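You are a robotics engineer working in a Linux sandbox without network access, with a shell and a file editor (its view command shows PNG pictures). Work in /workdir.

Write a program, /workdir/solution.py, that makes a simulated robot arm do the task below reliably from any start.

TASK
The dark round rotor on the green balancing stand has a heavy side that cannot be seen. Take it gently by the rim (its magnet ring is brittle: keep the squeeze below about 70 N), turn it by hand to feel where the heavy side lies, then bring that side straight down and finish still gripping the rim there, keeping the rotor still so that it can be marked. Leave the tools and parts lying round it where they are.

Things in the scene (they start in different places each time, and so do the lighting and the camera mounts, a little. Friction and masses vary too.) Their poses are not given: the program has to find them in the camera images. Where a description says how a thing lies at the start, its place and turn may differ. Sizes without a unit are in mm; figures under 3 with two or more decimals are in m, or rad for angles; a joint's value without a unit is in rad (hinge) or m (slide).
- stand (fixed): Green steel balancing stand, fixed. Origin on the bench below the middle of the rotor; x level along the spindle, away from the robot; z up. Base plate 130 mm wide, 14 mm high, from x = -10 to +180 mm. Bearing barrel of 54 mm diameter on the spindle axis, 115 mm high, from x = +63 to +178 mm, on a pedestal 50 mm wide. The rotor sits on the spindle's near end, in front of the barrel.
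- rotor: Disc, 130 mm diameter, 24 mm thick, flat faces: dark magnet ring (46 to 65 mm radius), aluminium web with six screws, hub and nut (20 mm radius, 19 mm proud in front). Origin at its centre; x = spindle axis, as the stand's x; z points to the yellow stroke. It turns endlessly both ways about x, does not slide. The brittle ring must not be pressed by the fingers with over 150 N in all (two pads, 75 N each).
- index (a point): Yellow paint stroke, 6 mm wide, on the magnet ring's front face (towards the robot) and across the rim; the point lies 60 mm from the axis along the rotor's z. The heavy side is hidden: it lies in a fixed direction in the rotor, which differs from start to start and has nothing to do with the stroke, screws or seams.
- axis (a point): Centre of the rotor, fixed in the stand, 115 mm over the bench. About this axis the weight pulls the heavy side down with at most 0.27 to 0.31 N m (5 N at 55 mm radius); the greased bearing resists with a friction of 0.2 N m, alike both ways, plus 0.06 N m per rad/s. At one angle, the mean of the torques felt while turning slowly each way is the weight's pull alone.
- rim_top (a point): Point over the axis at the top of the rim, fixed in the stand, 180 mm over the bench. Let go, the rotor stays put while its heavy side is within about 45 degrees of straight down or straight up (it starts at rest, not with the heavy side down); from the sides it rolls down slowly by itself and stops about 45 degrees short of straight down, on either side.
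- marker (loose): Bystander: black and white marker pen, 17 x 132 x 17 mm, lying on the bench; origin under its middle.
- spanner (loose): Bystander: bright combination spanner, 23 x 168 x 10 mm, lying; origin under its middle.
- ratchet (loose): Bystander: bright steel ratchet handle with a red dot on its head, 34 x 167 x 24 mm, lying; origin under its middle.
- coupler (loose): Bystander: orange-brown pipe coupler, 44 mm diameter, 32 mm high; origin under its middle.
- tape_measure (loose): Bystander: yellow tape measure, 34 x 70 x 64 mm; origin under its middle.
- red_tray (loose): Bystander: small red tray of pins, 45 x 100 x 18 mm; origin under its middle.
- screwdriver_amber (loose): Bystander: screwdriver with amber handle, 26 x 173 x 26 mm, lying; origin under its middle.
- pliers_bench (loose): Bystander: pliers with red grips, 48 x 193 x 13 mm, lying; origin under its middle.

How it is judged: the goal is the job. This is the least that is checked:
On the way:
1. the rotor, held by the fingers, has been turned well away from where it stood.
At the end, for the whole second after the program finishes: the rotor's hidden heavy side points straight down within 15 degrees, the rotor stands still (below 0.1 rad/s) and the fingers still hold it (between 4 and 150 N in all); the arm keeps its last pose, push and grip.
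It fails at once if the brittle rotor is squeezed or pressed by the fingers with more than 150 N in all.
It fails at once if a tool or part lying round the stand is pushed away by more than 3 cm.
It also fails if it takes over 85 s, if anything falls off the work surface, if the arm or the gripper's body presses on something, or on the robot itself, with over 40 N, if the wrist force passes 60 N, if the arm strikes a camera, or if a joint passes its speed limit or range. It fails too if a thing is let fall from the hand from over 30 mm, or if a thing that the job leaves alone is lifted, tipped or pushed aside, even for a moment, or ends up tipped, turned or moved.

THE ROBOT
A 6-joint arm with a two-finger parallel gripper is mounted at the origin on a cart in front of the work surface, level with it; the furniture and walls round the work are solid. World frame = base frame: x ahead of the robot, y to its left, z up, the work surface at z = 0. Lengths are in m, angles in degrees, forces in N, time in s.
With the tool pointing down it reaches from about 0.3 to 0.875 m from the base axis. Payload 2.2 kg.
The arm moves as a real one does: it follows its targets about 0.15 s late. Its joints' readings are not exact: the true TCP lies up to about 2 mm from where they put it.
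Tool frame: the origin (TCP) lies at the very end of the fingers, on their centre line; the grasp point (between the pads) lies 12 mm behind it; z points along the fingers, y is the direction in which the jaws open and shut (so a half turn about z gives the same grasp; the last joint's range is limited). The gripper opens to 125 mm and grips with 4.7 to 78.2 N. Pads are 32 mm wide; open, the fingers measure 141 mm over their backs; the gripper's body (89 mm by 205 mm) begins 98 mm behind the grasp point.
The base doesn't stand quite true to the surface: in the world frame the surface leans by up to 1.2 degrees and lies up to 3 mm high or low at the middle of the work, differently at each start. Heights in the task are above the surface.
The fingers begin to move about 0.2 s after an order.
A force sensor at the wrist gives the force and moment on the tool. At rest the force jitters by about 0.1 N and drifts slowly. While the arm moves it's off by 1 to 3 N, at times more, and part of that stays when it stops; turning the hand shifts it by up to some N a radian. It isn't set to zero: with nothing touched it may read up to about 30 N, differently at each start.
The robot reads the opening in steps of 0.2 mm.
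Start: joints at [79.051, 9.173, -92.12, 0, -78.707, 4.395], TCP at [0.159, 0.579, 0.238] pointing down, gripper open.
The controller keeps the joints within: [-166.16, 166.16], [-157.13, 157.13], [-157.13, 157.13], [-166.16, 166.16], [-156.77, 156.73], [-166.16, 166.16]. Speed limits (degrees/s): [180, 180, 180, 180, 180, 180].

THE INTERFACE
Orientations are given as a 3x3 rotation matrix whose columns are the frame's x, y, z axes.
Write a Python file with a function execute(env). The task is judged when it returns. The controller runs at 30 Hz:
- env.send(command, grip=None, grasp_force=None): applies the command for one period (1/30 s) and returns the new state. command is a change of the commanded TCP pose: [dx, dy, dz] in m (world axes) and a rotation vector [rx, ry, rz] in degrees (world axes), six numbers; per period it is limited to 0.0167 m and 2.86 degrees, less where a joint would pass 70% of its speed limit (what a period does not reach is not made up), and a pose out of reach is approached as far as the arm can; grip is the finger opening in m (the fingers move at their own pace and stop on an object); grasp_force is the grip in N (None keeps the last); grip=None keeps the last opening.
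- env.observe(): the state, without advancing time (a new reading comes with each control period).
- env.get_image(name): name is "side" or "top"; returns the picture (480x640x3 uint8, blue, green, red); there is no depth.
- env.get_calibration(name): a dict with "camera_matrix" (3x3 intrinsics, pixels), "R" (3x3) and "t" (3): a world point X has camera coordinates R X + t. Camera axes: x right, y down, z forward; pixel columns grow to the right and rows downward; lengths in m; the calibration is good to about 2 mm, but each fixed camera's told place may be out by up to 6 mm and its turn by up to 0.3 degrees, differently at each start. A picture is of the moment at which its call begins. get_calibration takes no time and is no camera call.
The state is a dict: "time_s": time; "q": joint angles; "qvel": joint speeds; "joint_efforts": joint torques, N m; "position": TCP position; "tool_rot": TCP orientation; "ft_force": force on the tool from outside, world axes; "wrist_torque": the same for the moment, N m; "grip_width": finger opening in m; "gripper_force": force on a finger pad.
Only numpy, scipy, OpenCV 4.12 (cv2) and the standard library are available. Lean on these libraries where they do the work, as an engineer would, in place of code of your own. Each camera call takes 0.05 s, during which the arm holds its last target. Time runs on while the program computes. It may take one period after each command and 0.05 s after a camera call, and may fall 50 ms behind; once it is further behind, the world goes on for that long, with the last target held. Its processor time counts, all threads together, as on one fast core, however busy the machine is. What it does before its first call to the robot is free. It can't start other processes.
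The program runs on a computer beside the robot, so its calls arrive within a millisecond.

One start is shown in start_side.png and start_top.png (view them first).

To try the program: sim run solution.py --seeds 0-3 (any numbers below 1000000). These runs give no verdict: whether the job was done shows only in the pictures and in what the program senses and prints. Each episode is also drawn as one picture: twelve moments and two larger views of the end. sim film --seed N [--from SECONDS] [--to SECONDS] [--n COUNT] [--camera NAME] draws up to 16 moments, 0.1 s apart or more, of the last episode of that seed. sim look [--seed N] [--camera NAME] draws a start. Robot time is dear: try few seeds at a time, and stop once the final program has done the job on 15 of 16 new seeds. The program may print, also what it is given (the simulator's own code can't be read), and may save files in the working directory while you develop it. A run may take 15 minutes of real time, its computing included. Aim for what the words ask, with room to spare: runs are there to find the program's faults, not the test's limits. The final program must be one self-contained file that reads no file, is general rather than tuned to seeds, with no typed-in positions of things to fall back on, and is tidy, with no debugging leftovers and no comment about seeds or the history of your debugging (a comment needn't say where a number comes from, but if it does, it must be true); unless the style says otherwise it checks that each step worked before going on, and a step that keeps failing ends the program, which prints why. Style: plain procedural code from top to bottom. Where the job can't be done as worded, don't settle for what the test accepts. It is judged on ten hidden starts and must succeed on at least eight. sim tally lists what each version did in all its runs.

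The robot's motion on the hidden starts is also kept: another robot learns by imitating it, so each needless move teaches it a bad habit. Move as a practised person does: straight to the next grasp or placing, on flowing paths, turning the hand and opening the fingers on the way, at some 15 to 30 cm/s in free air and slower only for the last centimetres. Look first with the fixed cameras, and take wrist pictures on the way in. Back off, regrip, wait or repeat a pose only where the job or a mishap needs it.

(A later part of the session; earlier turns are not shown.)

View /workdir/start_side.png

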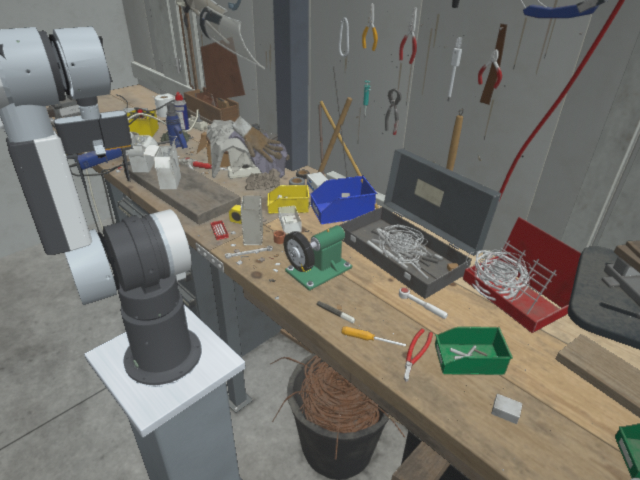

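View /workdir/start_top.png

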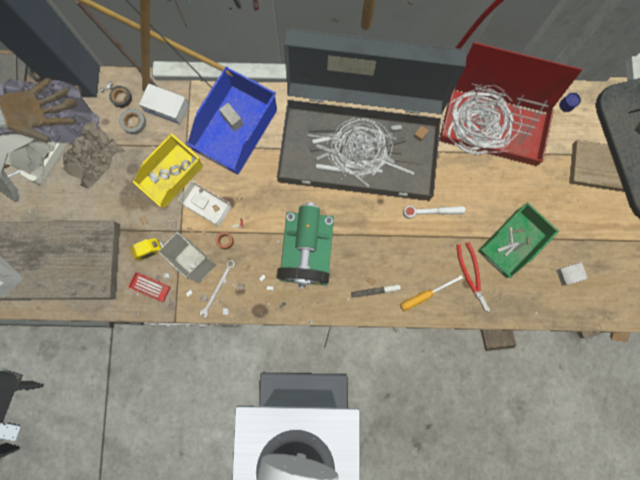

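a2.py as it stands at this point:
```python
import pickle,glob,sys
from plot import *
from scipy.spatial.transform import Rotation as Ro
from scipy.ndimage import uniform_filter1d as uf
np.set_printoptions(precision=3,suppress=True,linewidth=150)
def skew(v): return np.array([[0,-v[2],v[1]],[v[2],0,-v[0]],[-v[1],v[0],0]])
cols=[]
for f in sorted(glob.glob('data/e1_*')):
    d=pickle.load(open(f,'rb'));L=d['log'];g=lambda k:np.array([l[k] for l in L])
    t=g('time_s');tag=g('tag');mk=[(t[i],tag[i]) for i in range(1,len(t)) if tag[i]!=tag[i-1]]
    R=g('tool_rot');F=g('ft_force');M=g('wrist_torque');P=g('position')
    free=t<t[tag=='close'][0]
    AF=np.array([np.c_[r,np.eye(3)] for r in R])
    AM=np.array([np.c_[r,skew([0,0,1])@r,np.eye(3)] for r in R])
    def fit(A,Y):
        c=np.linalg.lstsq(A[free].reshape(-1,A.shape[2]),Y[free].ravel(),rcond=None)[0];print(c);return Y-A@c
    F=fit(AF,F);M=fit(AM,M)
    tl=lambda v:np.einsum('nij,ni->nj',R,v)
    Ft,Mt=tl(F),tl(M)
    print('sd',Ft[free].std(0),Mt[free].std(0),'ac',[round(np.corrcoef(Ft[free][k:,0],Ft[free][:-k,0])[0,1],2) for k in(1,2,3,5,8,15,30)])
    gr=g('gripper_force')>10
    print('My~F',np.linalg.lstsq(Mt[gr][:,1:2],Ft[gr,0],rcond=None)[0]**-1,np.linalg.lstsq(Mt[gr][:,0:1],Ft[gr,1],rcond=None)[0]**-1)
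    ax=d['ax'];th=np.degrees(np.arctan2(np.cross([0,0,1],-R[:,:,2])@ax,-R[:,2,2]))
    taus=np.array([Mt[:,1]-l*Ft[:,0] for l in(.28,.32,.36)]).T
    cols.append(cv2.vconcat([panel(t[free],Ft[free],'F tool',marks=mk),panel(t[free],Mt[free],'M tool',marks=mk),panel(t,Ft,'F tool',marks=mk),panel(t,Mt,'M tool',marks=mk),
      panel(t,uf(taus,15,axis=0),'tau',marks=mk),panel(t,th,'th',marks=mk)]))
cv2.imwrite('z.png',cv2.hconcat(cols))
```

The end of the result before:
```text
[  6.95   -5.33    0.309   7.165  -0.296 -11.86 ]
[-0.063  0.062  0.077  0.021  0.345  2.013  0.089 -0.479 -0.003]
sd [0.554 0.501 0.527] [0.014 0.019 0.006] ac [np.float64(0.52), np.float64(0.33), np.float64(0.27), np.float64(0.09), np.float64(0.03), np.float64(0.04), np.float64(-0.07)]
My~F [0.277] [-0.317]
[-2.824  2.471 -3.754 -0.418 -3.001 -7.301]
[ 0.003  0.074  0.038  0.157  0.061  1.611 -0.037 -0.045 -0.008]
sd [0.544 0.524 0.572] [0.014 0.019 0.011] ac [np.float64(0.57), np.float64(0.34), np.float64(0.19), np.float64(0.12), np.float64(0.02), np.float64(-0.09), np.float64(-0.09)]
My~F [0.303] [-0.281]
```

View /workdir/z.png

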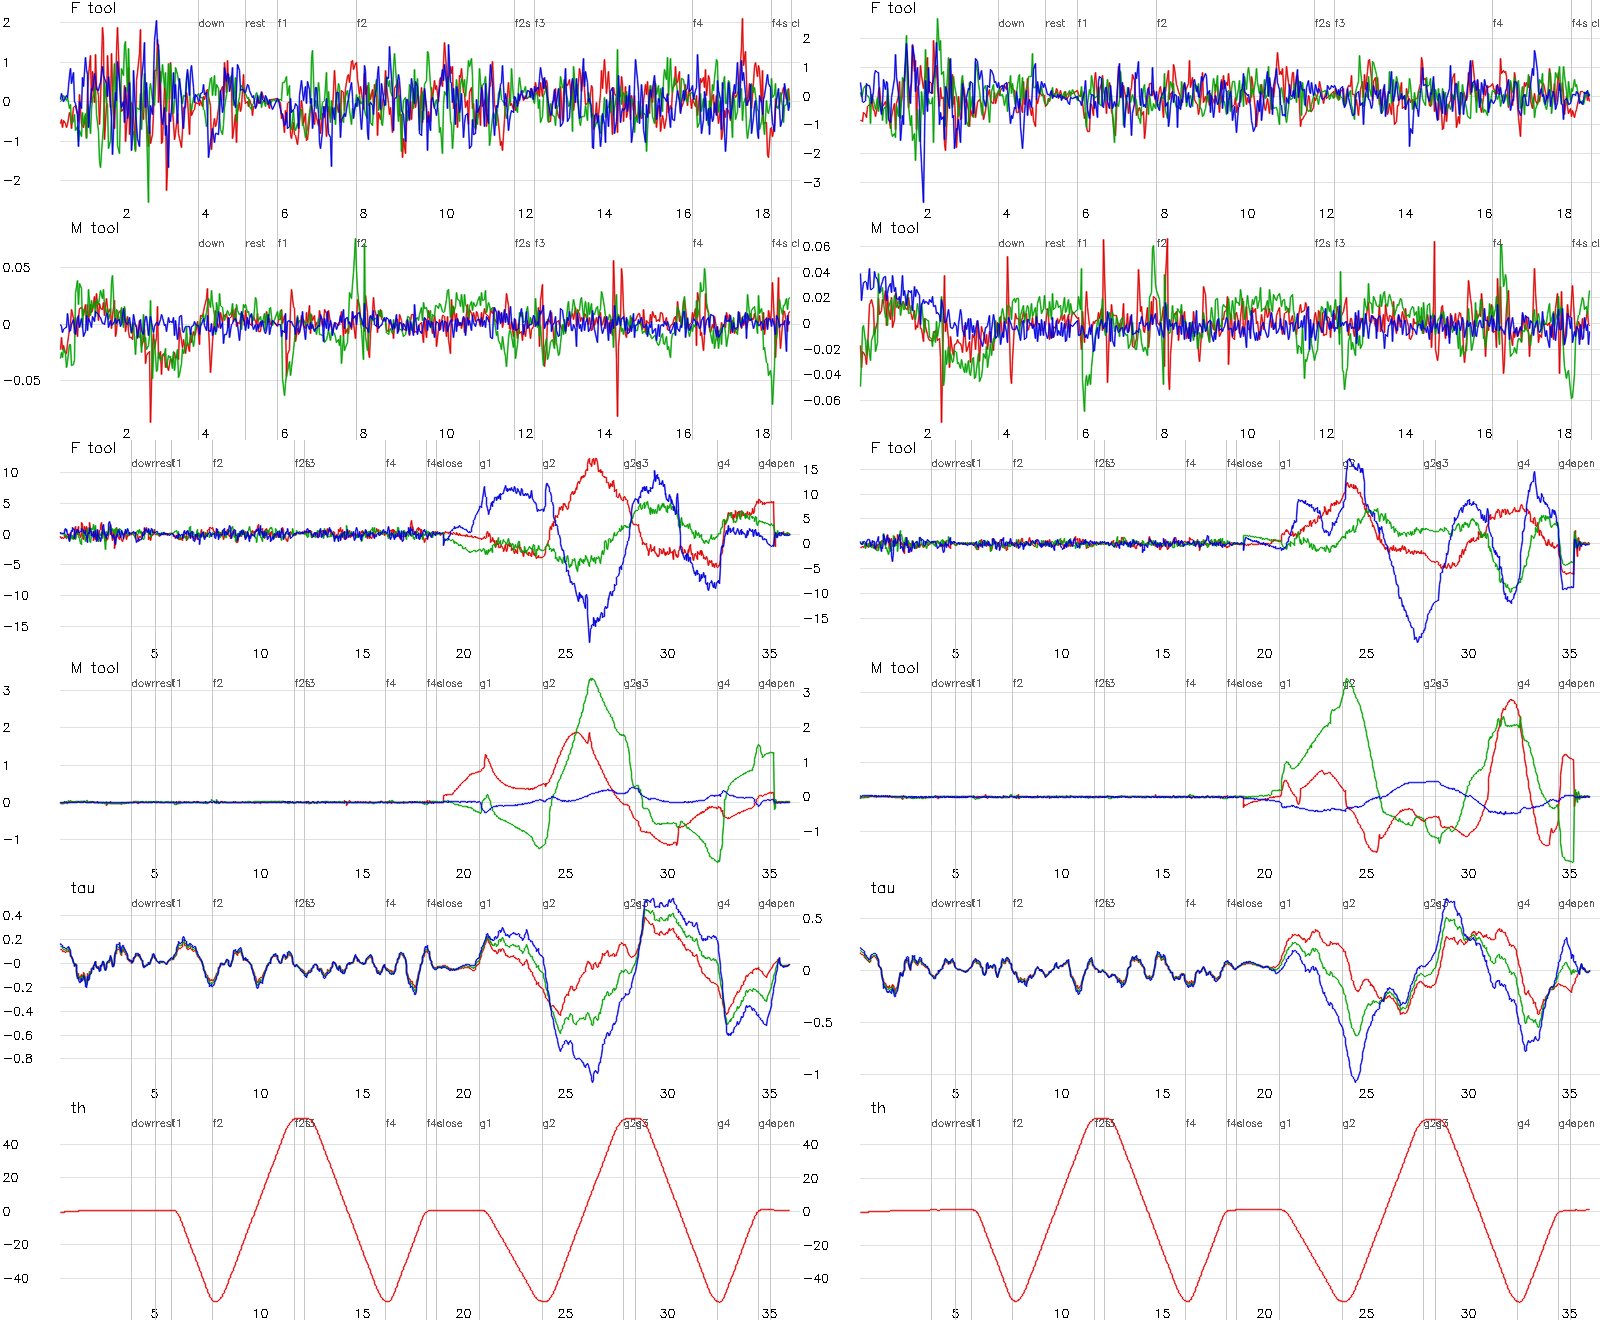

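```bash
cd /workdir; cat > a3.py <<'E'
exec(open('a2.py').read().split('cols=[]')[0])
cols=[];A=[]
for f in sorted(glob.glob('data/e1_*')):
    d=pickle.load(open(f,'rb'));L=d['log'];g=lambda k:np.array([l[k] for l in L])
    t=g('time_s');tag=g('tag');mk=[(t[i],tag[i]) for i in range(1,len(t)) if tag[i]!=tag[i-1]]
    R=g('tool_rot');F=g('ft_force');M=g('wrist_torque');P=g('position');qv=g('qvel')
    free=t<t[tag=='close'][0]+.2
    AF=np.array([np.c_[r,np.eye(3)] for r in R])
    c=np.linalg.lstsq(AF[free].reshape(-1,6),F[free].ravel(),rcond=None)[0];F=F-AF@c
    dF=np.r_[0,np.sqrt((np.diff(F,axis=0)**2).mean(1))]
    v=np.linalg.norm(np.gradient(P,t,axis=0),axis=1);vw=np.linalg.norm(np.gradient(P-.27*R[:,:,2],t,axis=0),axis=1)
    A.append(np.c_[dF,np.linalg.norm(qv,axis=1),v*1000,vw*1000][free])
    s=(t>4.5)&(t<7)|(t>11)&(t<13.2)|(t>17.5)&(t<19)|(t>35.3)
    i=np.arange(s.sum())
    cols.append(cv2.vconcat([panel(i,F[s],'F',H=400),panel(i,np.linalg.norm(qv,axis=1)[s],'qv')]))
    for a,b in((5.4,5.8),(11.9,12.35),(18.4,18.9),(35.7,37)): print(F[(t>a)&(t<b)].mean(0),F[(t>a)&(t<b)].std(0))
    print(np.unique(np.round(np.diff(t),3),return_counts=True))
A=np.vstack(A)
for k,e in((1,[0,1,2,4,8,15,25,35,45,55,80]),(2,[0,1,2,5,10,20,30,50,100,200,400]),(3,[0,2,5,10,20,40,80,120,160,200,400])):
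    print(k,[(b,int(m.sum()),round(float(np.sqrt((A[m,0]**2).mean())),2)) for a,b in zip(e,e[1:]) for m in [(A[:,k]>=a)&(A[:,k]<b)] if m.any()])
cv2.imwrite('z.png',cv2.hconcat(cols))
E
python3 a3.py
```

View /workdir/z.png

```text
[-0.016 -0.    -0.005] [0.065 0.1   0.104]
[0.247 0.222 0.048] [0.151 0.141 0.098]
[-0.04   0.157  0.015] [0.193 0.181 0.275]
[0.04  0.096 0.121] [0.106 0.127 0.156]
(array([0.033, 0.133]), array([1056,    5]))
[0.042 0.086 0.117] [0.138 0.091 0.103]
[ 0.009  0.162 -0.069] [0.134 0.164 0.119]
[-0.036  0.004  0.015] [0.159 0.127 0.142]
[-0.059  0.071  0.123] [0.088 0.146 0.092]
(array([0.033, 0.133]), array([1056,    5]))
1 [(1, 116, 0.17), (2, 24, 0.25), (4, 34, 0.31), (8, 47, 0.4), (15, 71, 0.47), (25, 86, 0.44), (35, 74, 0.51), (45, 128, 0.56), (55, 277, 0.56), (80, 259, 0.65)]
2 [(1, 29, 0.16), (2, 40, 0.16), (5, 61, 0.2), (10, 68, 0.3), (20, 103, 0.4), (30, 567, 0.5), (50, 39, 0.46), (100, 43, 0.47), (200, 65, 0.62), (400, 101, 0.94)]
3 [(2, 69, 0.16), (5, 53, 0.18), (10, 30, 0.25), (20, 31, 0.32), (40, 40, 0.4), (80, 88, 0.45), (120, 96, 0.45), (160, 72, 0.5), (200, 535, 0.52), (400, 102, 0.94)]
```

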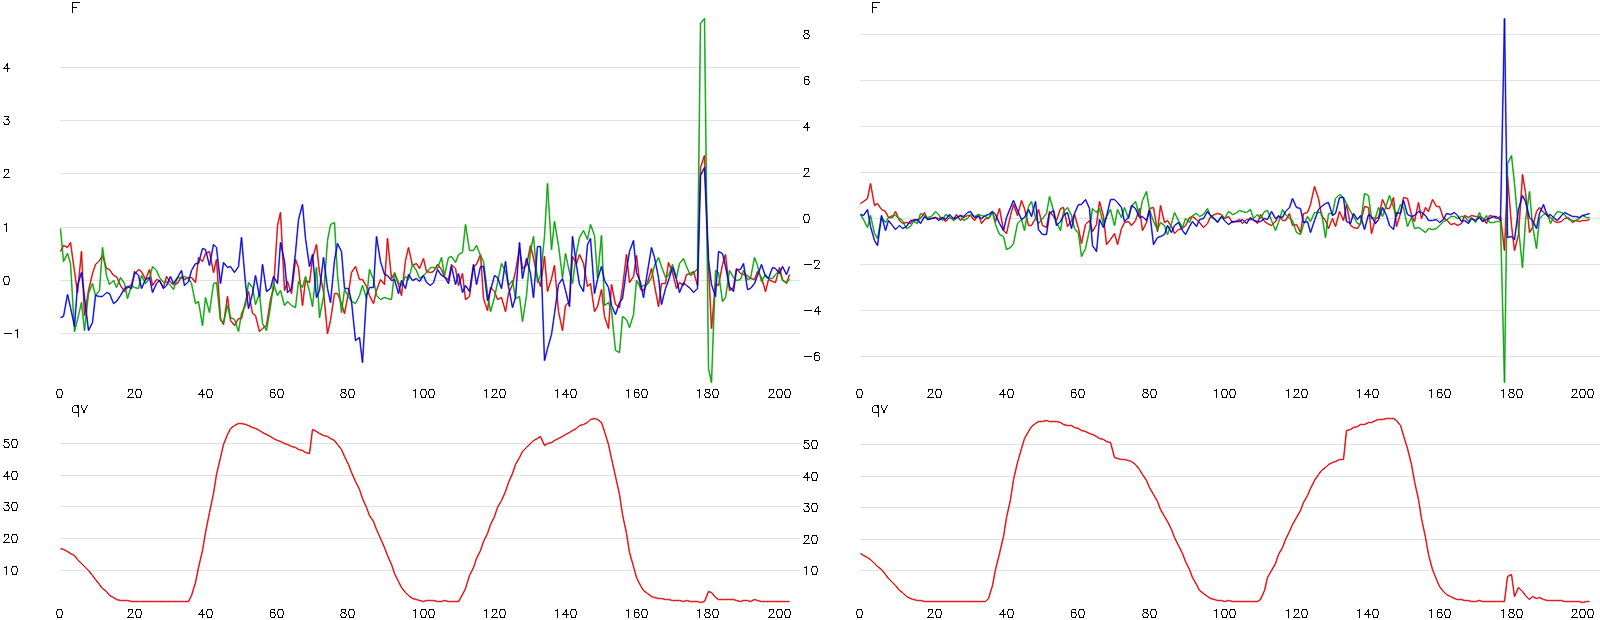

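```bash
cd /workdir; cat > a4.py <<'E'
exec(open('a2.py').read().split('cols=[]')[0])
cols=[];A=[];pp=[]
for f in sorted(glob.glob('data/e1_*')):
    d=pickle.load(open(f,'rb'));L=d['log'];g=lambda k:np.array([l[k] for l in L])
    t=g('time_s');tag=g('tag');mk=[(t[i],tag[i]) for i in range(1,len(t)) if tag[i]!=tag[i-1]]
    R=g('tool_rot');F=g('ft_force');M=g('wrist_torque');P=g('position');qv=g('qvel')
    free=t<t[tag=='close'][0]+.2
    AF=np.array([np.c_[r,np.eye(3)] for r in R])
    c=np.linalg.lstsq(AF[free].reshape(-1,6),F[free].ravel(),rcond=None)[0];F=F-AF@c
    gr=g('gripper_force')>10
    B=np.column_stack([d['ax'],np.cross([0,0,1],d['ax']),[0,0,1]])
    A=np.array([np.c_[r[:,[0,2]],-np.eye(3)] for r in R[gr]])
    x=np.linalg.lstsq(A.reshape(-1,5),-P[gr].ravel(),rcond=None)[0]
    print('u',x[:2]*1000,'C-Cvis',(x[2:]-d['C'])@B*1000)
    u=np.array([x[0],0,x[1]]);Cm=(P+R@u-x[2:])@B*1000
    Cc=(g('cp')+g('cR')@u-x[2:])@B*1000
    rot=Ro.from_matrix(R@g('cR').transpose(0,2,1)).as_rotvec(degrees=True)@B
    s=t>5
    cols.append(cv2.vconcat([panel(t[s],Cm[s],'measured pivot',marks=mk),panel(t[s],Cc[s],'cmd pivot',marks=mk),panel(t[s],(F@B)[s],'F',marks=mk),panel(t[s],rot[s],'rot err',marks=mk),panel(t[s],(R[:,:,1]@B)[s,1:]*57.3,'tool y dir',marks=mk),panel(t[s],g('joint_efforts')[s]-g('joint_efforts')[s][0],'eff',marks=mk)]))
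    c=np.int32(__import__('vis').project(d['C'],d['ims']['side'][1]))
    pp.append(cv2.hconcat([p[2][c[1]-70:c[1]+40,c[0]-55:c[0]+55] for p in d['pics']]))
cv2.imwrite('z.png',cv2.hconcat(cols));cv2.imwrite('z2.png',cv2.resize(cv2.vconcat(pp),None,fx=3,fy=3,interpolation=cv2.INTER_CUBIC))
E
python3 a4.py
```

View /workdir/z.png

View /workdir/z2.png

```text
u [-3.203 45.818] C-Cvis [ 0.562 -1.114  0.775]
u [-1.957 48.173] C-Cvis [ 3.939 -2.479  4.329]
```

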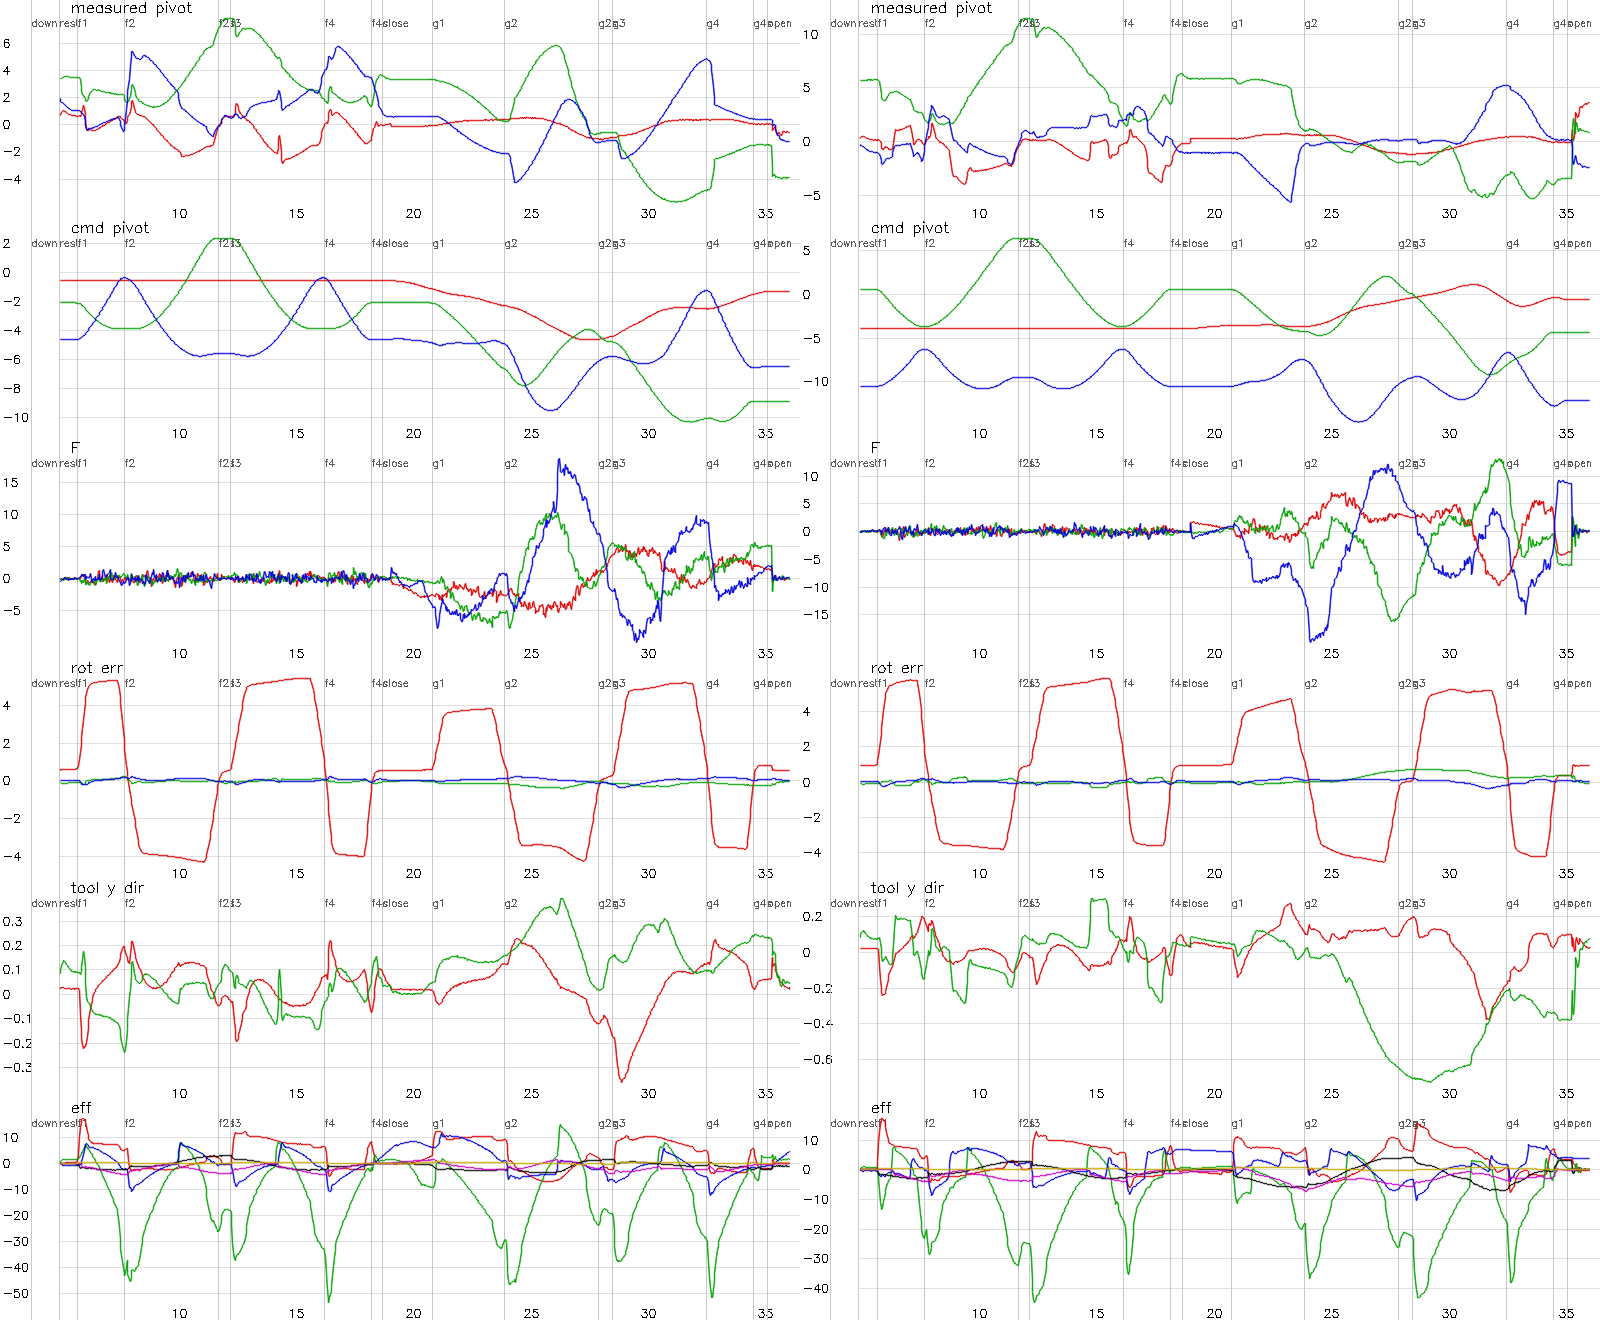

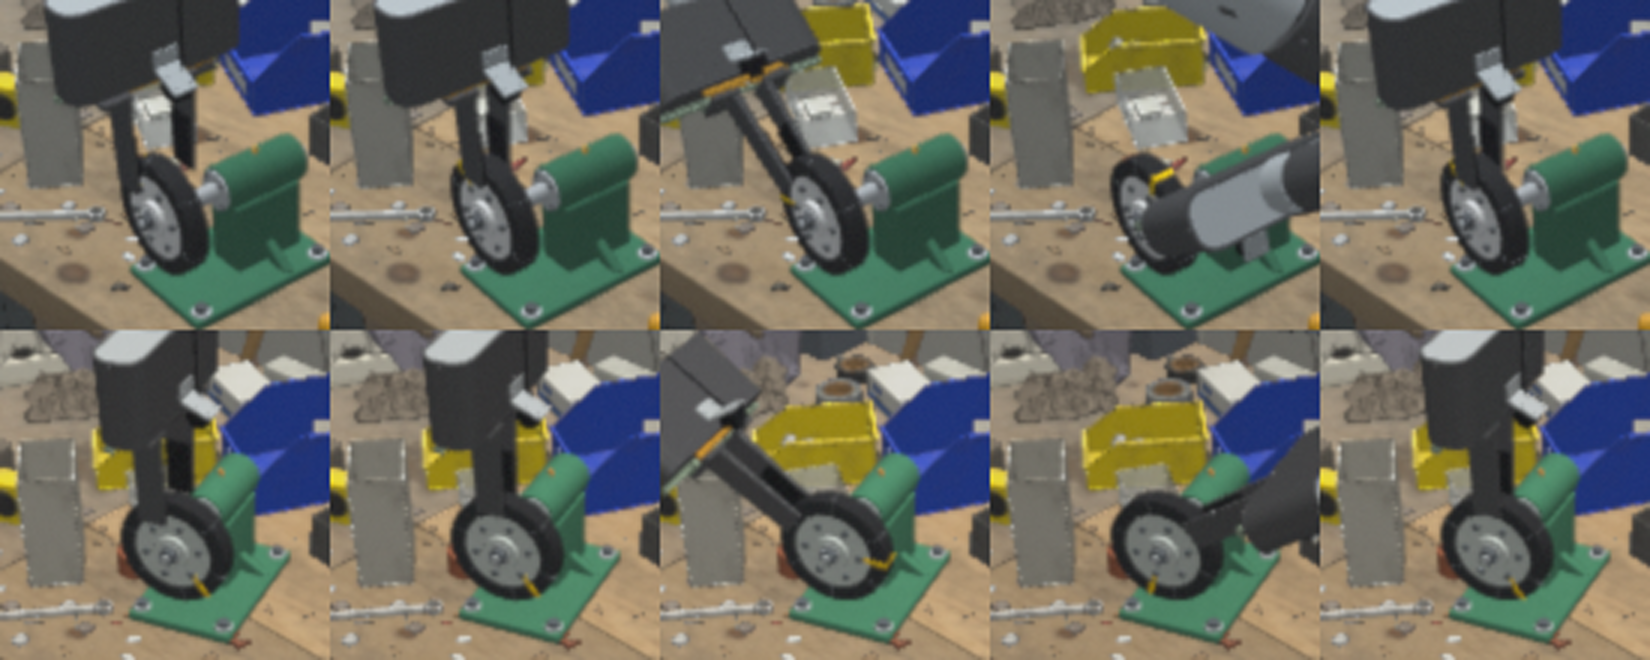

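```bash
cd /workdir; cat > a5.py <<'E'
exec(open('a2.py').read().split('cols=[]')[0])
from scipy.optimize import least_squares
cols=[]
for f in sorted(glob.glob('data/e1_*')):
    d=pickle.load(open(f,'rb'));L=d['log'];g=lambda k:np.array([l[k] for l in L])
    t=g('time_s');tag=g('tag');mk=[(t[i],tag[i]) for i in range(1,len(t)) if tag[i]!=tag[i-1]]
    R=g('tool_rot');F=g('ft_force');M=g('wrist_torque');P=g('position')
    free=t<t[tag=='close'][0]
    AF=np.array([np.c_[r,np.eye(3)] for r in R])
    AM=np.array([np.c_[r,skew([0,0,1])@r,np.eye(3)] for r in R])
    def fit(A,Y):
        c=np.linalg.lstsq(A[free].reshape(-1,A.shape[2]),Y[free].ravel(),rcond=None)[0];return Y-A@c
    F=fit(AF,F);M=fit(AM,M)
    tl=lambda v:np.einsum('nij,ni->nj',R,v)
    Ft,Mt=tl(F),tl(M);gr=g('gripper_force')>10
    B=np.column_stack([d['ax'],np.cross([0,0,1],d['ax']),[0,0,1]])
    G=(P-.010*R[:,:,2]-d['C'])@B
    r=least_squares(lambda x:np.linalg.norm(G[gr,1:]-x[:2],axis=1)-x[2],[0,0,.05]).x;print(r*1000)
    rad=np.linalg.norm(G[:,1:]-r[:2],axis=1)-r[2]
    pa=np.degrees(np.arctan2(-(G[:,1]-r[0]),G[:,2]-r[1]))
    ax=d['ax'];th=np.degrees(np.arctan2(np.cross([0,0,1],-R[:,:,2])@ax,-R[:,2,2]))
    s=gr
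    cols.append(cv2.vconcat([panel(t[s],rad[s]*1000,'radial',marks=mk),panel(t[s],(pa-th)[s],'twist',marks=mk),panel(t[s],Ft[s],'Ft',marks=mk),panel(t[s],Mt[s],'Mt',marks=mk),
       panel(t[s],uf(np.c_[Mt[:,1]-.25*Ft[:,0],Mt[:,1]-.27*Ft[:,0],Mt[:,1]-.29*Ft[:,0]],9,axis=0)[s],'pad torque',marks=mk),
       panel(t[s],uf(np.c_[Mt[:,0]+.25*Ft[:,1],Mt[:,0]+.27*Ft[:,1],Mt[:,0]+.29*Ft[:,1]],9,axis=0)[s],'pad torque x',marks=mk)]))
cv2.imwrite('z.png',cv2.hconcat(cols))
E
python3 a5.py
```

View /workdir/z.png

```text
[-1.449  3.655 53.711]
[-3.171  0.857 61.415]
```

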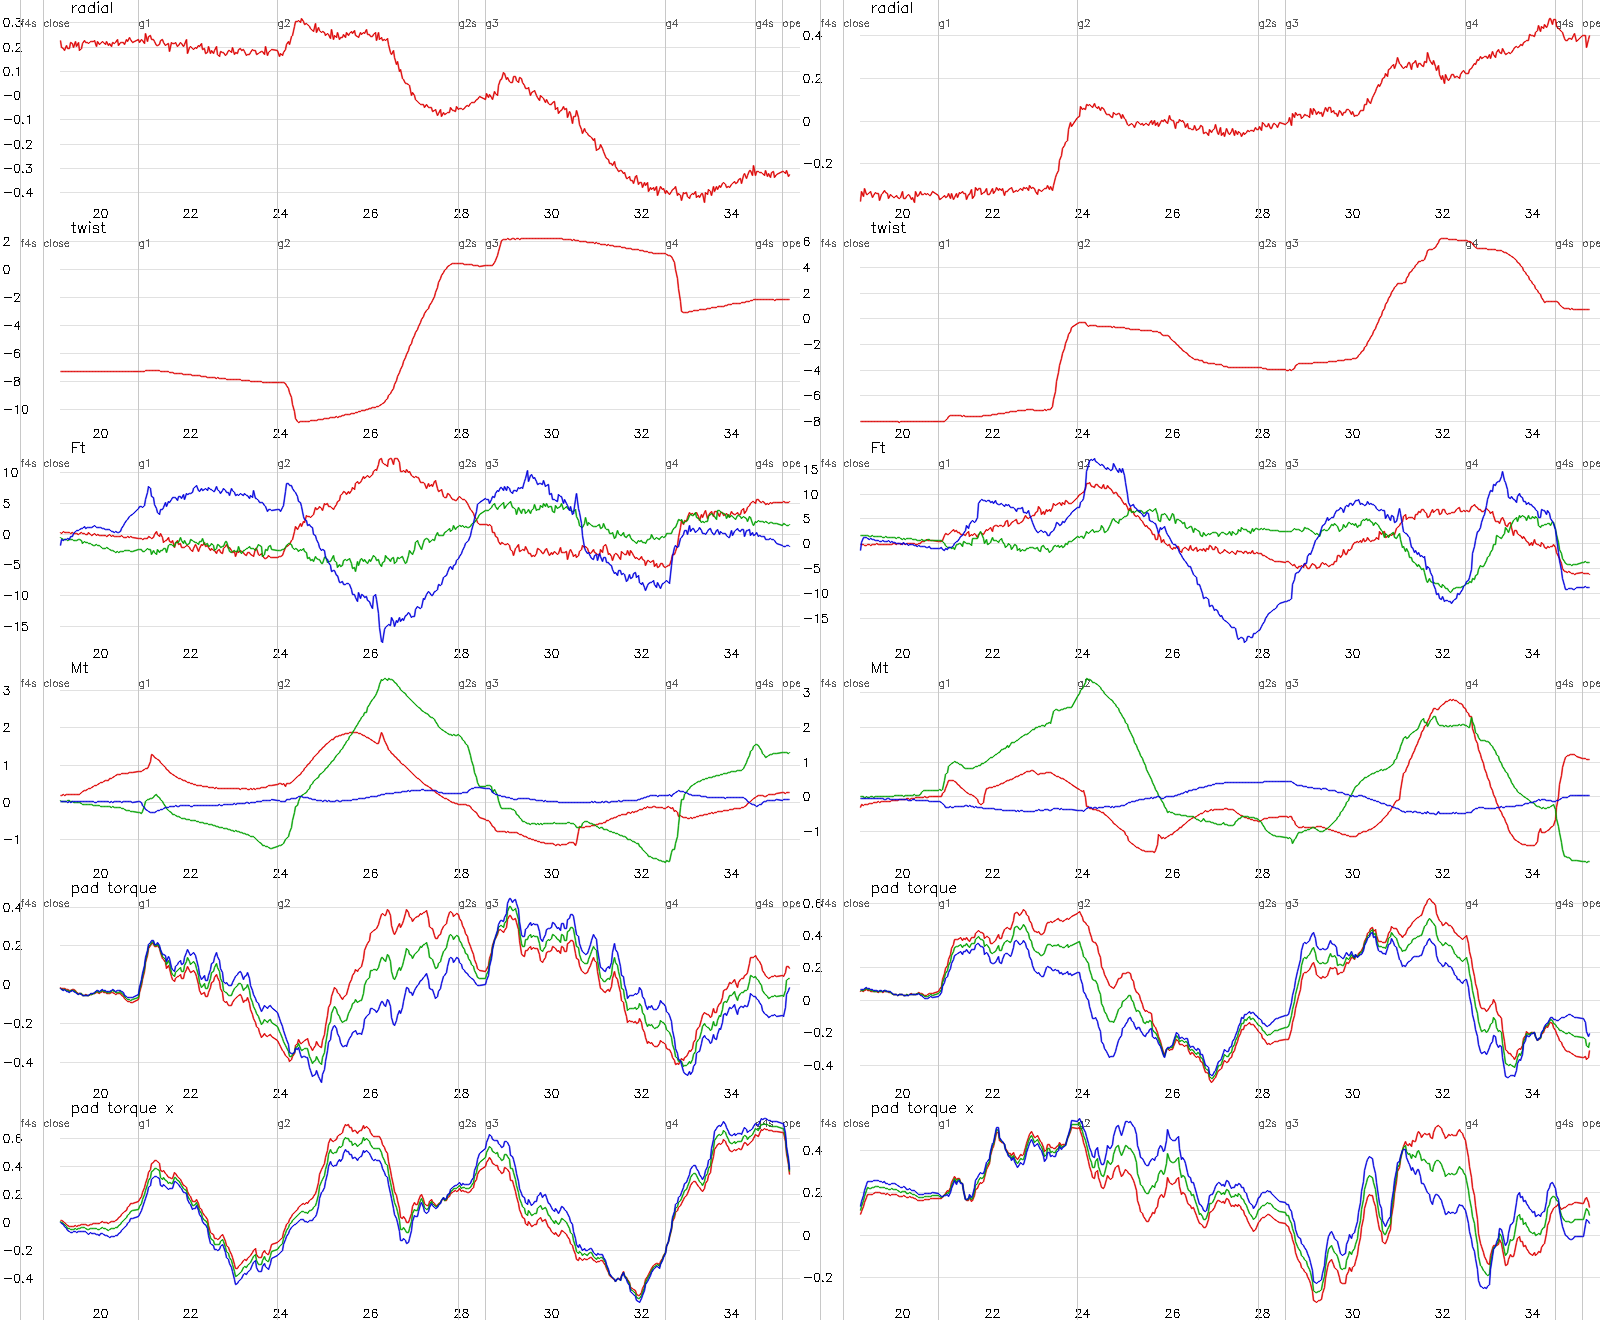

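```bash
cd /workdir; cat > kin.py <<'E'
import numpy as np,pickle,glob
from scipy.spatial.transform import Rotation as Ro
from scipy.optimize import least_squares
def fk(q,p,jac=False):
    q=np.radians(np.atleast_2d(q));n=len(q);R=np.tile(np.eye(3),(n,1,1));P=np.zeros((n,3))
    axes=np.array([[0,0,1],[0,1,0],[0,-1,0],[0,0,1],[0,-1,0],[0,0,1.]])
    offs=[[0,0,0],[p[6],0,p[0]],[0,0,p[1]],[p[7],p[2],p[3]],[0,0,0],[0,p[4],0]]
    O=[];A=[]
    for j in range(6):
        P=P+R@np.array(offs[j],float);O.append(P);A.append(R@axes[j]);R=R@Ro.from_rotvec(q[:,j:j+1]*axes[j]).as_matrix()
    P=P+R[:,:,2]*p[5];R=R@Ro.from_euler('z',p[8]).as_matrix()
    if jac: return P,R,np.stack([np.c_[np.cross(a,P-o),a] for a,o in zip(A,O)],2)
    return P,R
def ik(P,R,q,p):
    q=np.array(np.atleast_2d(q),float)
    for _ in range(6):
        a,b,J=fk(q,p,True);e=np.c_[P-a,Ro.from_matrix(R@b.transpose(0,2,1)).as_rotvec()]
        q+=np.degrees(np.linalg.solve(J,e[...,None])[...,0])
    return q
if __name__=='__main__':
    np.set_printoptions(precision=4,suppress=True,linewidth=150)
    L=sum([pickle.load(open(f,'rb'))['log'] for f in glob.glob('data/e1_*')],[])[::7];g=lambda k:np.array([l[k] for l in L])
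    def res(p):
        P,R=fk(g('q'),p);return np.r_[(P-g('position')).ravel(),.3*(R-g('tool_rot')).ravel()]
    r=min((least_squares(res,[.2,.4,0,.4,0,.35,0,0,a]) for a in(0,1.5,3,-1.5)),key=lambda r:r.cost);print(r.x,np.abs(r.fun).max());np.save('kin.npy',r.x)
    print(fk([79.051, 9.173, -92.12, 0, -78.707, 4.395],r.x))
E
python3 kin.py
```

```text
[ 0.3396  0.4041  0.0159  0.5444 -0.0618  0.3934 -0.     -0.     -3.1416] 5.273559366969494e-16
(array([[0.1587, 0.5786, 0.2385]]), array([[[ 0.2646,  0.9644,  0.    ],
        [ 0.9644, -0.2646,  0.    ],
        [ 0.    , -0.    , -1.    ]]]))
```

```bash
cd /workdir; cat > a6.py <<'E'
from kin import *
from scipy.signal import lfilter
np.set_printoptions(precision=2,suppress=True,linewidth=150)
p=np.load('kin.npy');P0,R0=fk([79.051, 9.173, -92.12, 0, -78.707, 4.395],p)
for f in sorted(glob.glob('data/e1_*')):
    L=pickle.load(open(f,'rb'))['log'];g=lambda k:np.array([l[k] for l in L])
    cp=g('cp')-g('cp')[0]+P0;cR=g('cR')@g('cR')[0].T@R0[0]
    q=g('q');qc=ik(cp,cR,q,p);t=g('time_s');E=g('joint_efforts')
    P,R,J=fk(q,p,True)
    sel=(t>6)&(t<35)
    for j in range(5):
        best=None
        for d in (0,1,2,3,4):
          for a in (0,.3,.5,.6,.7,.75,.8):
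            c=qc[:,j]-qc[0,j];c=np.r_[np.zeros(d),c[:len(c)-d]];c=lfilter([1-a],[1,-a],c)+qc[0,j]
            e=np.radians(c-q[:,j]);qq=np.radians(q)
            G=np.c_[np.sin(qq[:,1]),np.cos(qq[:,1]),np.sin(qq[:,1]-qq[:,2]),np.cos(qq[:,1]-qq[:,2]),R[:,2,2],J[:,2,j]]
            A=np.c_[e,np.cumsum(e)/30,np.radians(g('qvel')[:,j]),np.gradient(np.radians(c))*30,t,np.ones(len(t)),G]
            x,r=np.linalg.lstsq(A[sel],E[sel,j],rcond=None)[:2];r=np.std((A@x-E[:,j])[sel])
            if best is None or r<best[0]: best=(round(r,2),d,a,x[:4])
        print(j,best)
# joint range over stand poses
for flip in(1,-1):
  lo=np.full(6,999.);hi=-lo
  for x in(.42,.6):
   for y in(-.12,.1):
    for yaw in(-.45,.45):
      ax=np.array([np.cos(yaw),np.sin(yaw),0]);up=np.array([0,0,1.]);Rr=np.column_stack([np.cross(flip*ax,-up),flip*ax,-up])
      for sg in(1,-1):
        q=[5,0,-110,0,-70,-90*flip]
        for th in np.radians(np.arange(0,61,5))*sg:
            Q=Ro.from_rotvec(ax*th).as_matrix();q=ik(np.array([[x,y,.115]])+Q@up*.042,(Q@Rr)[None],q,p);lo=np.minimum(lo,q[0]);hi=np.maximum(hi,q[0])
  print(lo,hi)
E
python3 a6.py
python3 - <<'E'
import pickle,glob,cv2,numpy as np
d=pickle.load(open(sorted(glob.glob('/workdir/data/grab*'))[0],'rb'))
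cv2.imwrite('/workdir/z.png',cv2.resize(cv2.hconcat([d['top'][0][180:340,120:280],d['side'][0][150:310,190:350]]),None,fx=5,fy=5,interpolation=cv2.INTER_CUBIC))
E
```

View /workdir/z.png

```text
0 (np.float64(2.1), 1, 0.7, array([ 477.55,   74.08, -174.88,  173.76]))
1 (np.float64(2.78), 1, 0.3, array([ 495.61,   19.08, -125.33,   98.23]))
2 (np.float64(1.89), 1, 0.8, array([ 714.22,  159.58, -161.76,  205.92]))
3 (np.float64(0.37), 0, 0.7, array([267.36, 135.9 , -15.41,  -1.07]))
4 (np.float64(0.6), 1, 0.8, array([162.6 ,  37.05,  -5.48,  10.11]))
0 (np.float64(1.87), 0, 0.8, array([ 705.94, -446.81,  -98.61,  112.16]))
1 (np.float64(2.63), 1, 0, array([1153.93,  453.31, -159.55,   54.34]))
2 (np.float64(1.57), 0, 0.75, array([1257.55,   10.64,  -73.84,   35.6 ]))
3 (np.float64(0.79), 1, 0.8, array([125.16,  -3.13, -23.19,  28.1 ]))
4 (np.float64(0.69), 4, 0.8, array([47.  , 17.24, 14.77, -7.61]))
[ -58.03  -24.78 -148.04  -69.43 -124.53 -152.5 ] [ 63.04  66.74 -37.06  65.18 -56.85 -20.5 ]
[ -58.03  -24.78 -148.04  -69.43 -124.53   27.5 ] [ 63.04  66.74 -37.06  65.18 -56.85 159.5 ]
```

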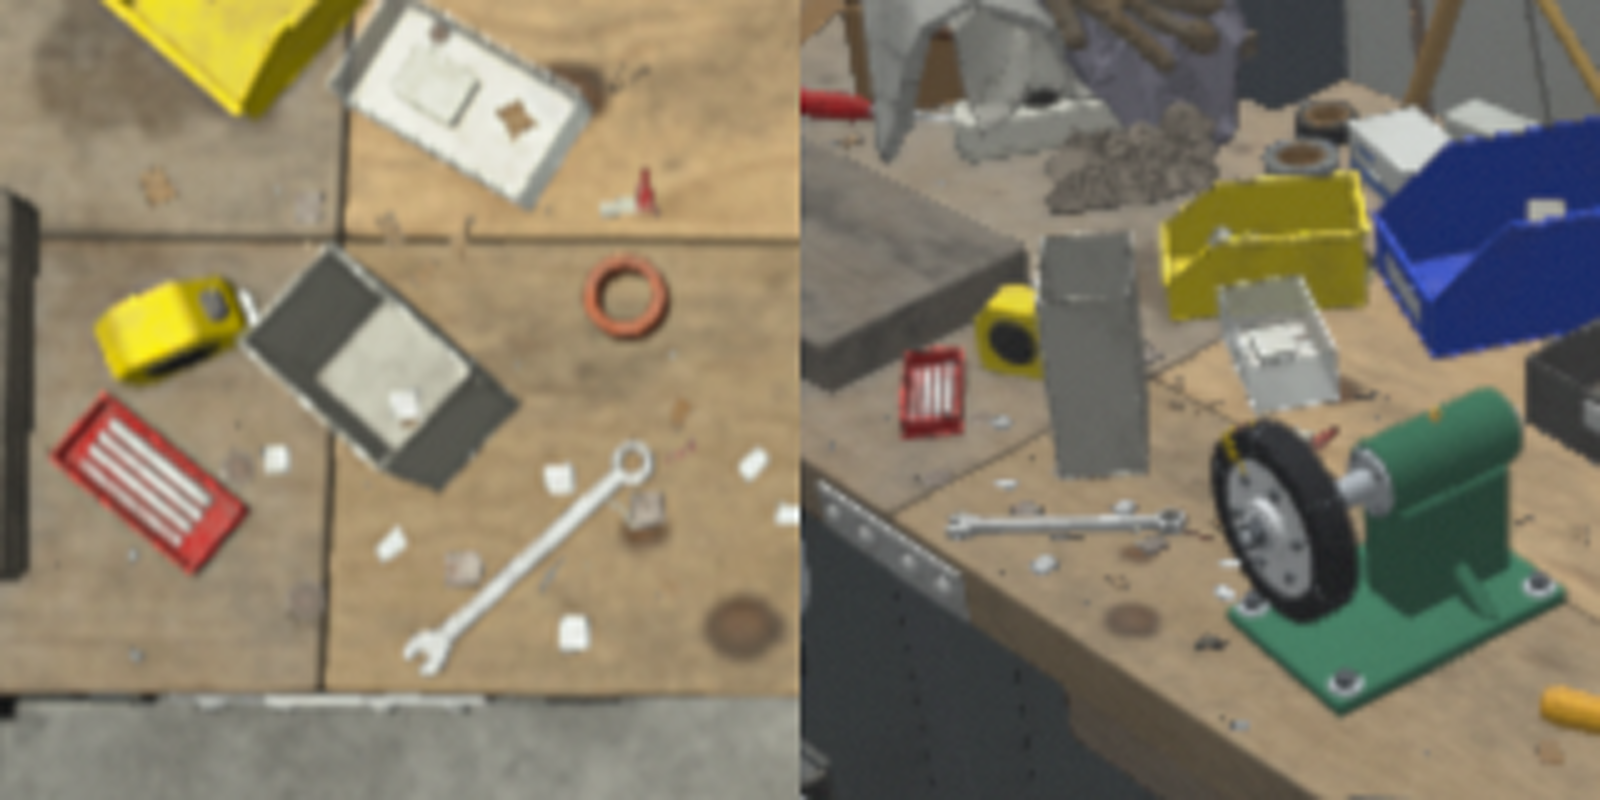

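```bash
cd /workdir; python3 - <<'E'
import pickle,glob,cv2,numpy as np
np.set_printoptions(precision=3,suppress=True)
fs=sorted(glob.glob('data/grab*'))
d=pickle.load(open(fs[0],'rb'))
Pm=lambda c:c['camera_matrix']@np.c_[c['R'],c['t']]
for a,b in(((470,375),(1137,298)),((388,468),(1043,300)),((330,247),(1130,233)),((243,340),(1045,237)),((518,403),(1147,472))):
    X=cv2.triangulatePoints(Pm(d['top'][1]),Pm(d['side'][1]),np.array([a[0]/5+120-.4,a[1]/5+180-.4]),np.array([(b[0]-800)/5+190-.4,b[1]/5+150-.4]));print((X[:3]/X[3]).ravel())
for f in fs:
    d=pickle.load(open(f,'rb'))
    im=d['top'][0];s=d['s'];print(s['position'],s['ft_force'],s['wrist_torque'],np.median(im.max(2)),np.median(d['side'][0].max(2)))
E
```

```text
[0.519 0.229 0.147]
[0.472 0.267 0.153]
[0.58  0.301 0.148]
[0.534 0.341 0.15 ]
[ 0.519  0.234 -0.001]
[0.157 0.574 0.233] [  3.884   7.176 -12.193] [ 0.186 -0.25  -0.083] 139.0 109.0
[0.157 0.573 0.229] [ 1.342 -7.105 -3.807] [-0.109  0.016 -0.079] 139.0 112.0
[0.157 0.573 0.229] [ 3.369 -0.549 -0.443] [-0.03  -0.048 -0.013] 135.0 101.0
[0.158 0.579 0.238] [ -0.059  -2.715 -10.657] [ 0.077  0.139 -0.037] 146.0 119.0
[0.158 0.579 0.238] [ 1.972 -8.623 -1.829] [-0.498 -0.181  0.358] 135.0 102.0
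[0.157 0.573 0.229] [-8.498 -1.054 -2.87 ] [-0.024  0.252 -0.095] 137.0 112.0
[0.157 0.573 0.229] [-3.776  9.336  0.555] [0.214 0.065 0.081] 131.0 93.0
[0.157 0.573 0.229] [-3.53  -3.065 -6.242] [ 0.034 -0.128 -0.   ] 135.0 113.0
[0.157 0.573 0.229] [ 0.001 -0.15   5.34 ] [-0.092  0.07  -0.018] 142.0 106.0
[0.157 0.573 0.229] [ 2.578 -7.077 -0.181] [-0.174 -0.065  0.014] 137.0 114.0
[0.157 0.574 0.233] [-5.689  3.648 -4.445] [-0.06  -0.031  0.063] 138.0 116.0
[0.157 0.574 0.233] [ 2.664 12.703  7.413] [-0.48  -0.096  0.322] 148.0 118.0
```

```bash
cd /workdir; cat > a7.py <<'E'
exec(open('a2.py').read().split('cols=[]')[0])
for f in sorted(glob.glob('data/e1_*')):
    d=pickle.load(open(f,'rb'));L=d['log'];g=lambda k:np.array([l[k] for l in L])
    t=g('time_s');tag=g('tag');R=g('tool_rot');F=g('ft_force');M=g('wrist_torque')
    tl=lambda v:np.einsum('nij,ni->nj',R,v)
    s=(t>5)&(t<t[tag=='close'][0]+.2)
    ax=d['ax'];th=np.arctan2(np.cross([0,0,1],-R[:,:,2])@ax,-R[:,2,2])
    A=np.c_[np.ones(len(t)),np.sin(th),np.cos(th)]
    print(np.linalg.lstsq(A[s],np.c_[tl(F),tl(M)][s],rcond=None)[0])
    print('sd',np.sqrt(np.diag(np.linalg.inv(A[s].T@A[s]))*3.7)*.55)
    s=t<t[tag=='close'][0]+.2
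    for name,A in (('full',np.array([np.c_[r,skew([0,0,1])@r,np.eye(3)] for r in R])),('noconst',np.array([np.c_[r,skew([0,0,1])@r] for r in R])),('notool',np.array([np.c_[skew([0,0,1])@r,np.eye(3)] for r in R]))):
        c=np.linalg.lstsq(A[s].reshape(-1,A.shape[2]),M[s].ravel(),rcond=None)[0];print(name,c,(M-A@c)[s].std(0))
E
python3 a7.py
cat > a8.py <<'E'
from kin import *
np.set_printoptions(precision=1,suppress=True,linewidth=150)
p=np.load('kin.npy');lo=np.full(6,999.);hi=-lo
for x in(.42,.6):
   for y in(-.12,.1):
    for yaw in(-.45,.45):
      ax=np.array([np.cos(yaw),np.sin(yaw),0]);up=np.array([0,0,1.]);Rr=np.column_stack([np.cross(ax,-up),ax,-up])
      for e in(-45,65):
        q=[5,0,-110,0,-70,-90]
        for th in np.radians(np.linspace(0,e,12)):
            Q=Ro.from_rotvec(ax*th).as_matrix();q=ik(np.array([[x,y,.115]])+Q@up*.042,(Q@Rr)[None],q,p)
        print(x,y,yaw,e,q[0])
E
python3 a8.py
```

```text
[[  7.272   2.004   0.577  -0.063   0.217   0.085]
 [-11.861  -0.047   0.824  -0.001  -2.012  -0.114]
 [  0.438  -0.256  11.504  -0.113  -0.013  -0.006]]
sd [0.285 0.1   0.335]
full [-0.063  0.061  0.077  0.02   0.341  2.012  0.09  -0.475 -0.003] [0.019 0.013 0.007]
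noconst [-0.062  0.202  0.08  -0.008 -0.113  2.011] [0.024 0.013 0.007]
notool [ 0.017  0.274  2.012  0.148 -0.478 -0.066] [0.02  0.038 0.031]
[[-2.382  0.707 -3.477  0.007  0.016  0.042]
 [-7.323  0.099 -2.689 -0.007 -1.61   0.032]
 [-3.165  0.41   6.952  0.029 -0.145 -0.   ]]
sd [0.285 0.1   0.335]
full [ 0.003  0.073  0.038  0.156  0.061  1.611 -0.037 -0.044 -0.008] [0.018 0.014 0.013]
noconst [0.002 0.014 0.045 0.143 0.031 1.61 ] [0.019 0.016 0.013]
notool [ 0.118  0.051  1.611 -0.002 -0.024 -0.041] [0.02  0.022 0.014]
0.42 -0.12 -0.45 -45 [  19.6   17.4 -109.5  -29.8  -88.7  -34.2]
0.42 -0.12 -0.45 65 [ -59.8   25.  -108.2   48.9  -94.6 -142.7]
0.42 -0.12 0.45 -45 [  33.2  -19.1 -147.1  -48.8  -68.7  -57. ]
0.42 -0.12 0.45 65 [ -35.9   49.2  -71.6   29.1 -118.  -152.5]
0.42 0.1 -0.45 -45 [ 37.9  29.  -92.8 -18.5 -99.6 -22.5]
0.42 0.1 -0.45 65 [ -43.5    5.  -133.5   60.6  -82.3 -140.4]
0.42 0.1 0.45 -45 [  56.8    4.3 -125.6  -38.   -80.   -41.9]
0.42 0.1 0.45 65 [ -20.6   36.3  -91.7   40.3 -104.9 -145.7]
0.6 -0.12 -0.45 -45 [ 14.9  39.2 -79.3 -32.5 -93.9 -42. ]
0.6 -0.12 -0.45 65 [ -46.5   35.7  -91.2   58.   -90.1 -131.6]
0.6 -0.12 0.45 -45 [  20.9    6.7 -124.2  -54.9  -59.5  -61. ]
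0.6 -0.12 0.45 65 [ -29.7   72.3  -30.8   41.5 -129.1 -134.7]
0.6 0.1 -0.45 -45 [  30.    49.8  -61.8  -24.5 -106.4  -33. ]
0.6 0.1 -0.45 65 [ -30.    21.  -112.7   68.7  -75.9 -132. ]
0.6 0.1 0.45 -45 [  41.6   20.3 -107.1  -45.   -74.   -52.7]
0.6 0.1 0.45 65 [ -16.4   56.1  -58.4   46.5 -112.3 -133.2]
```

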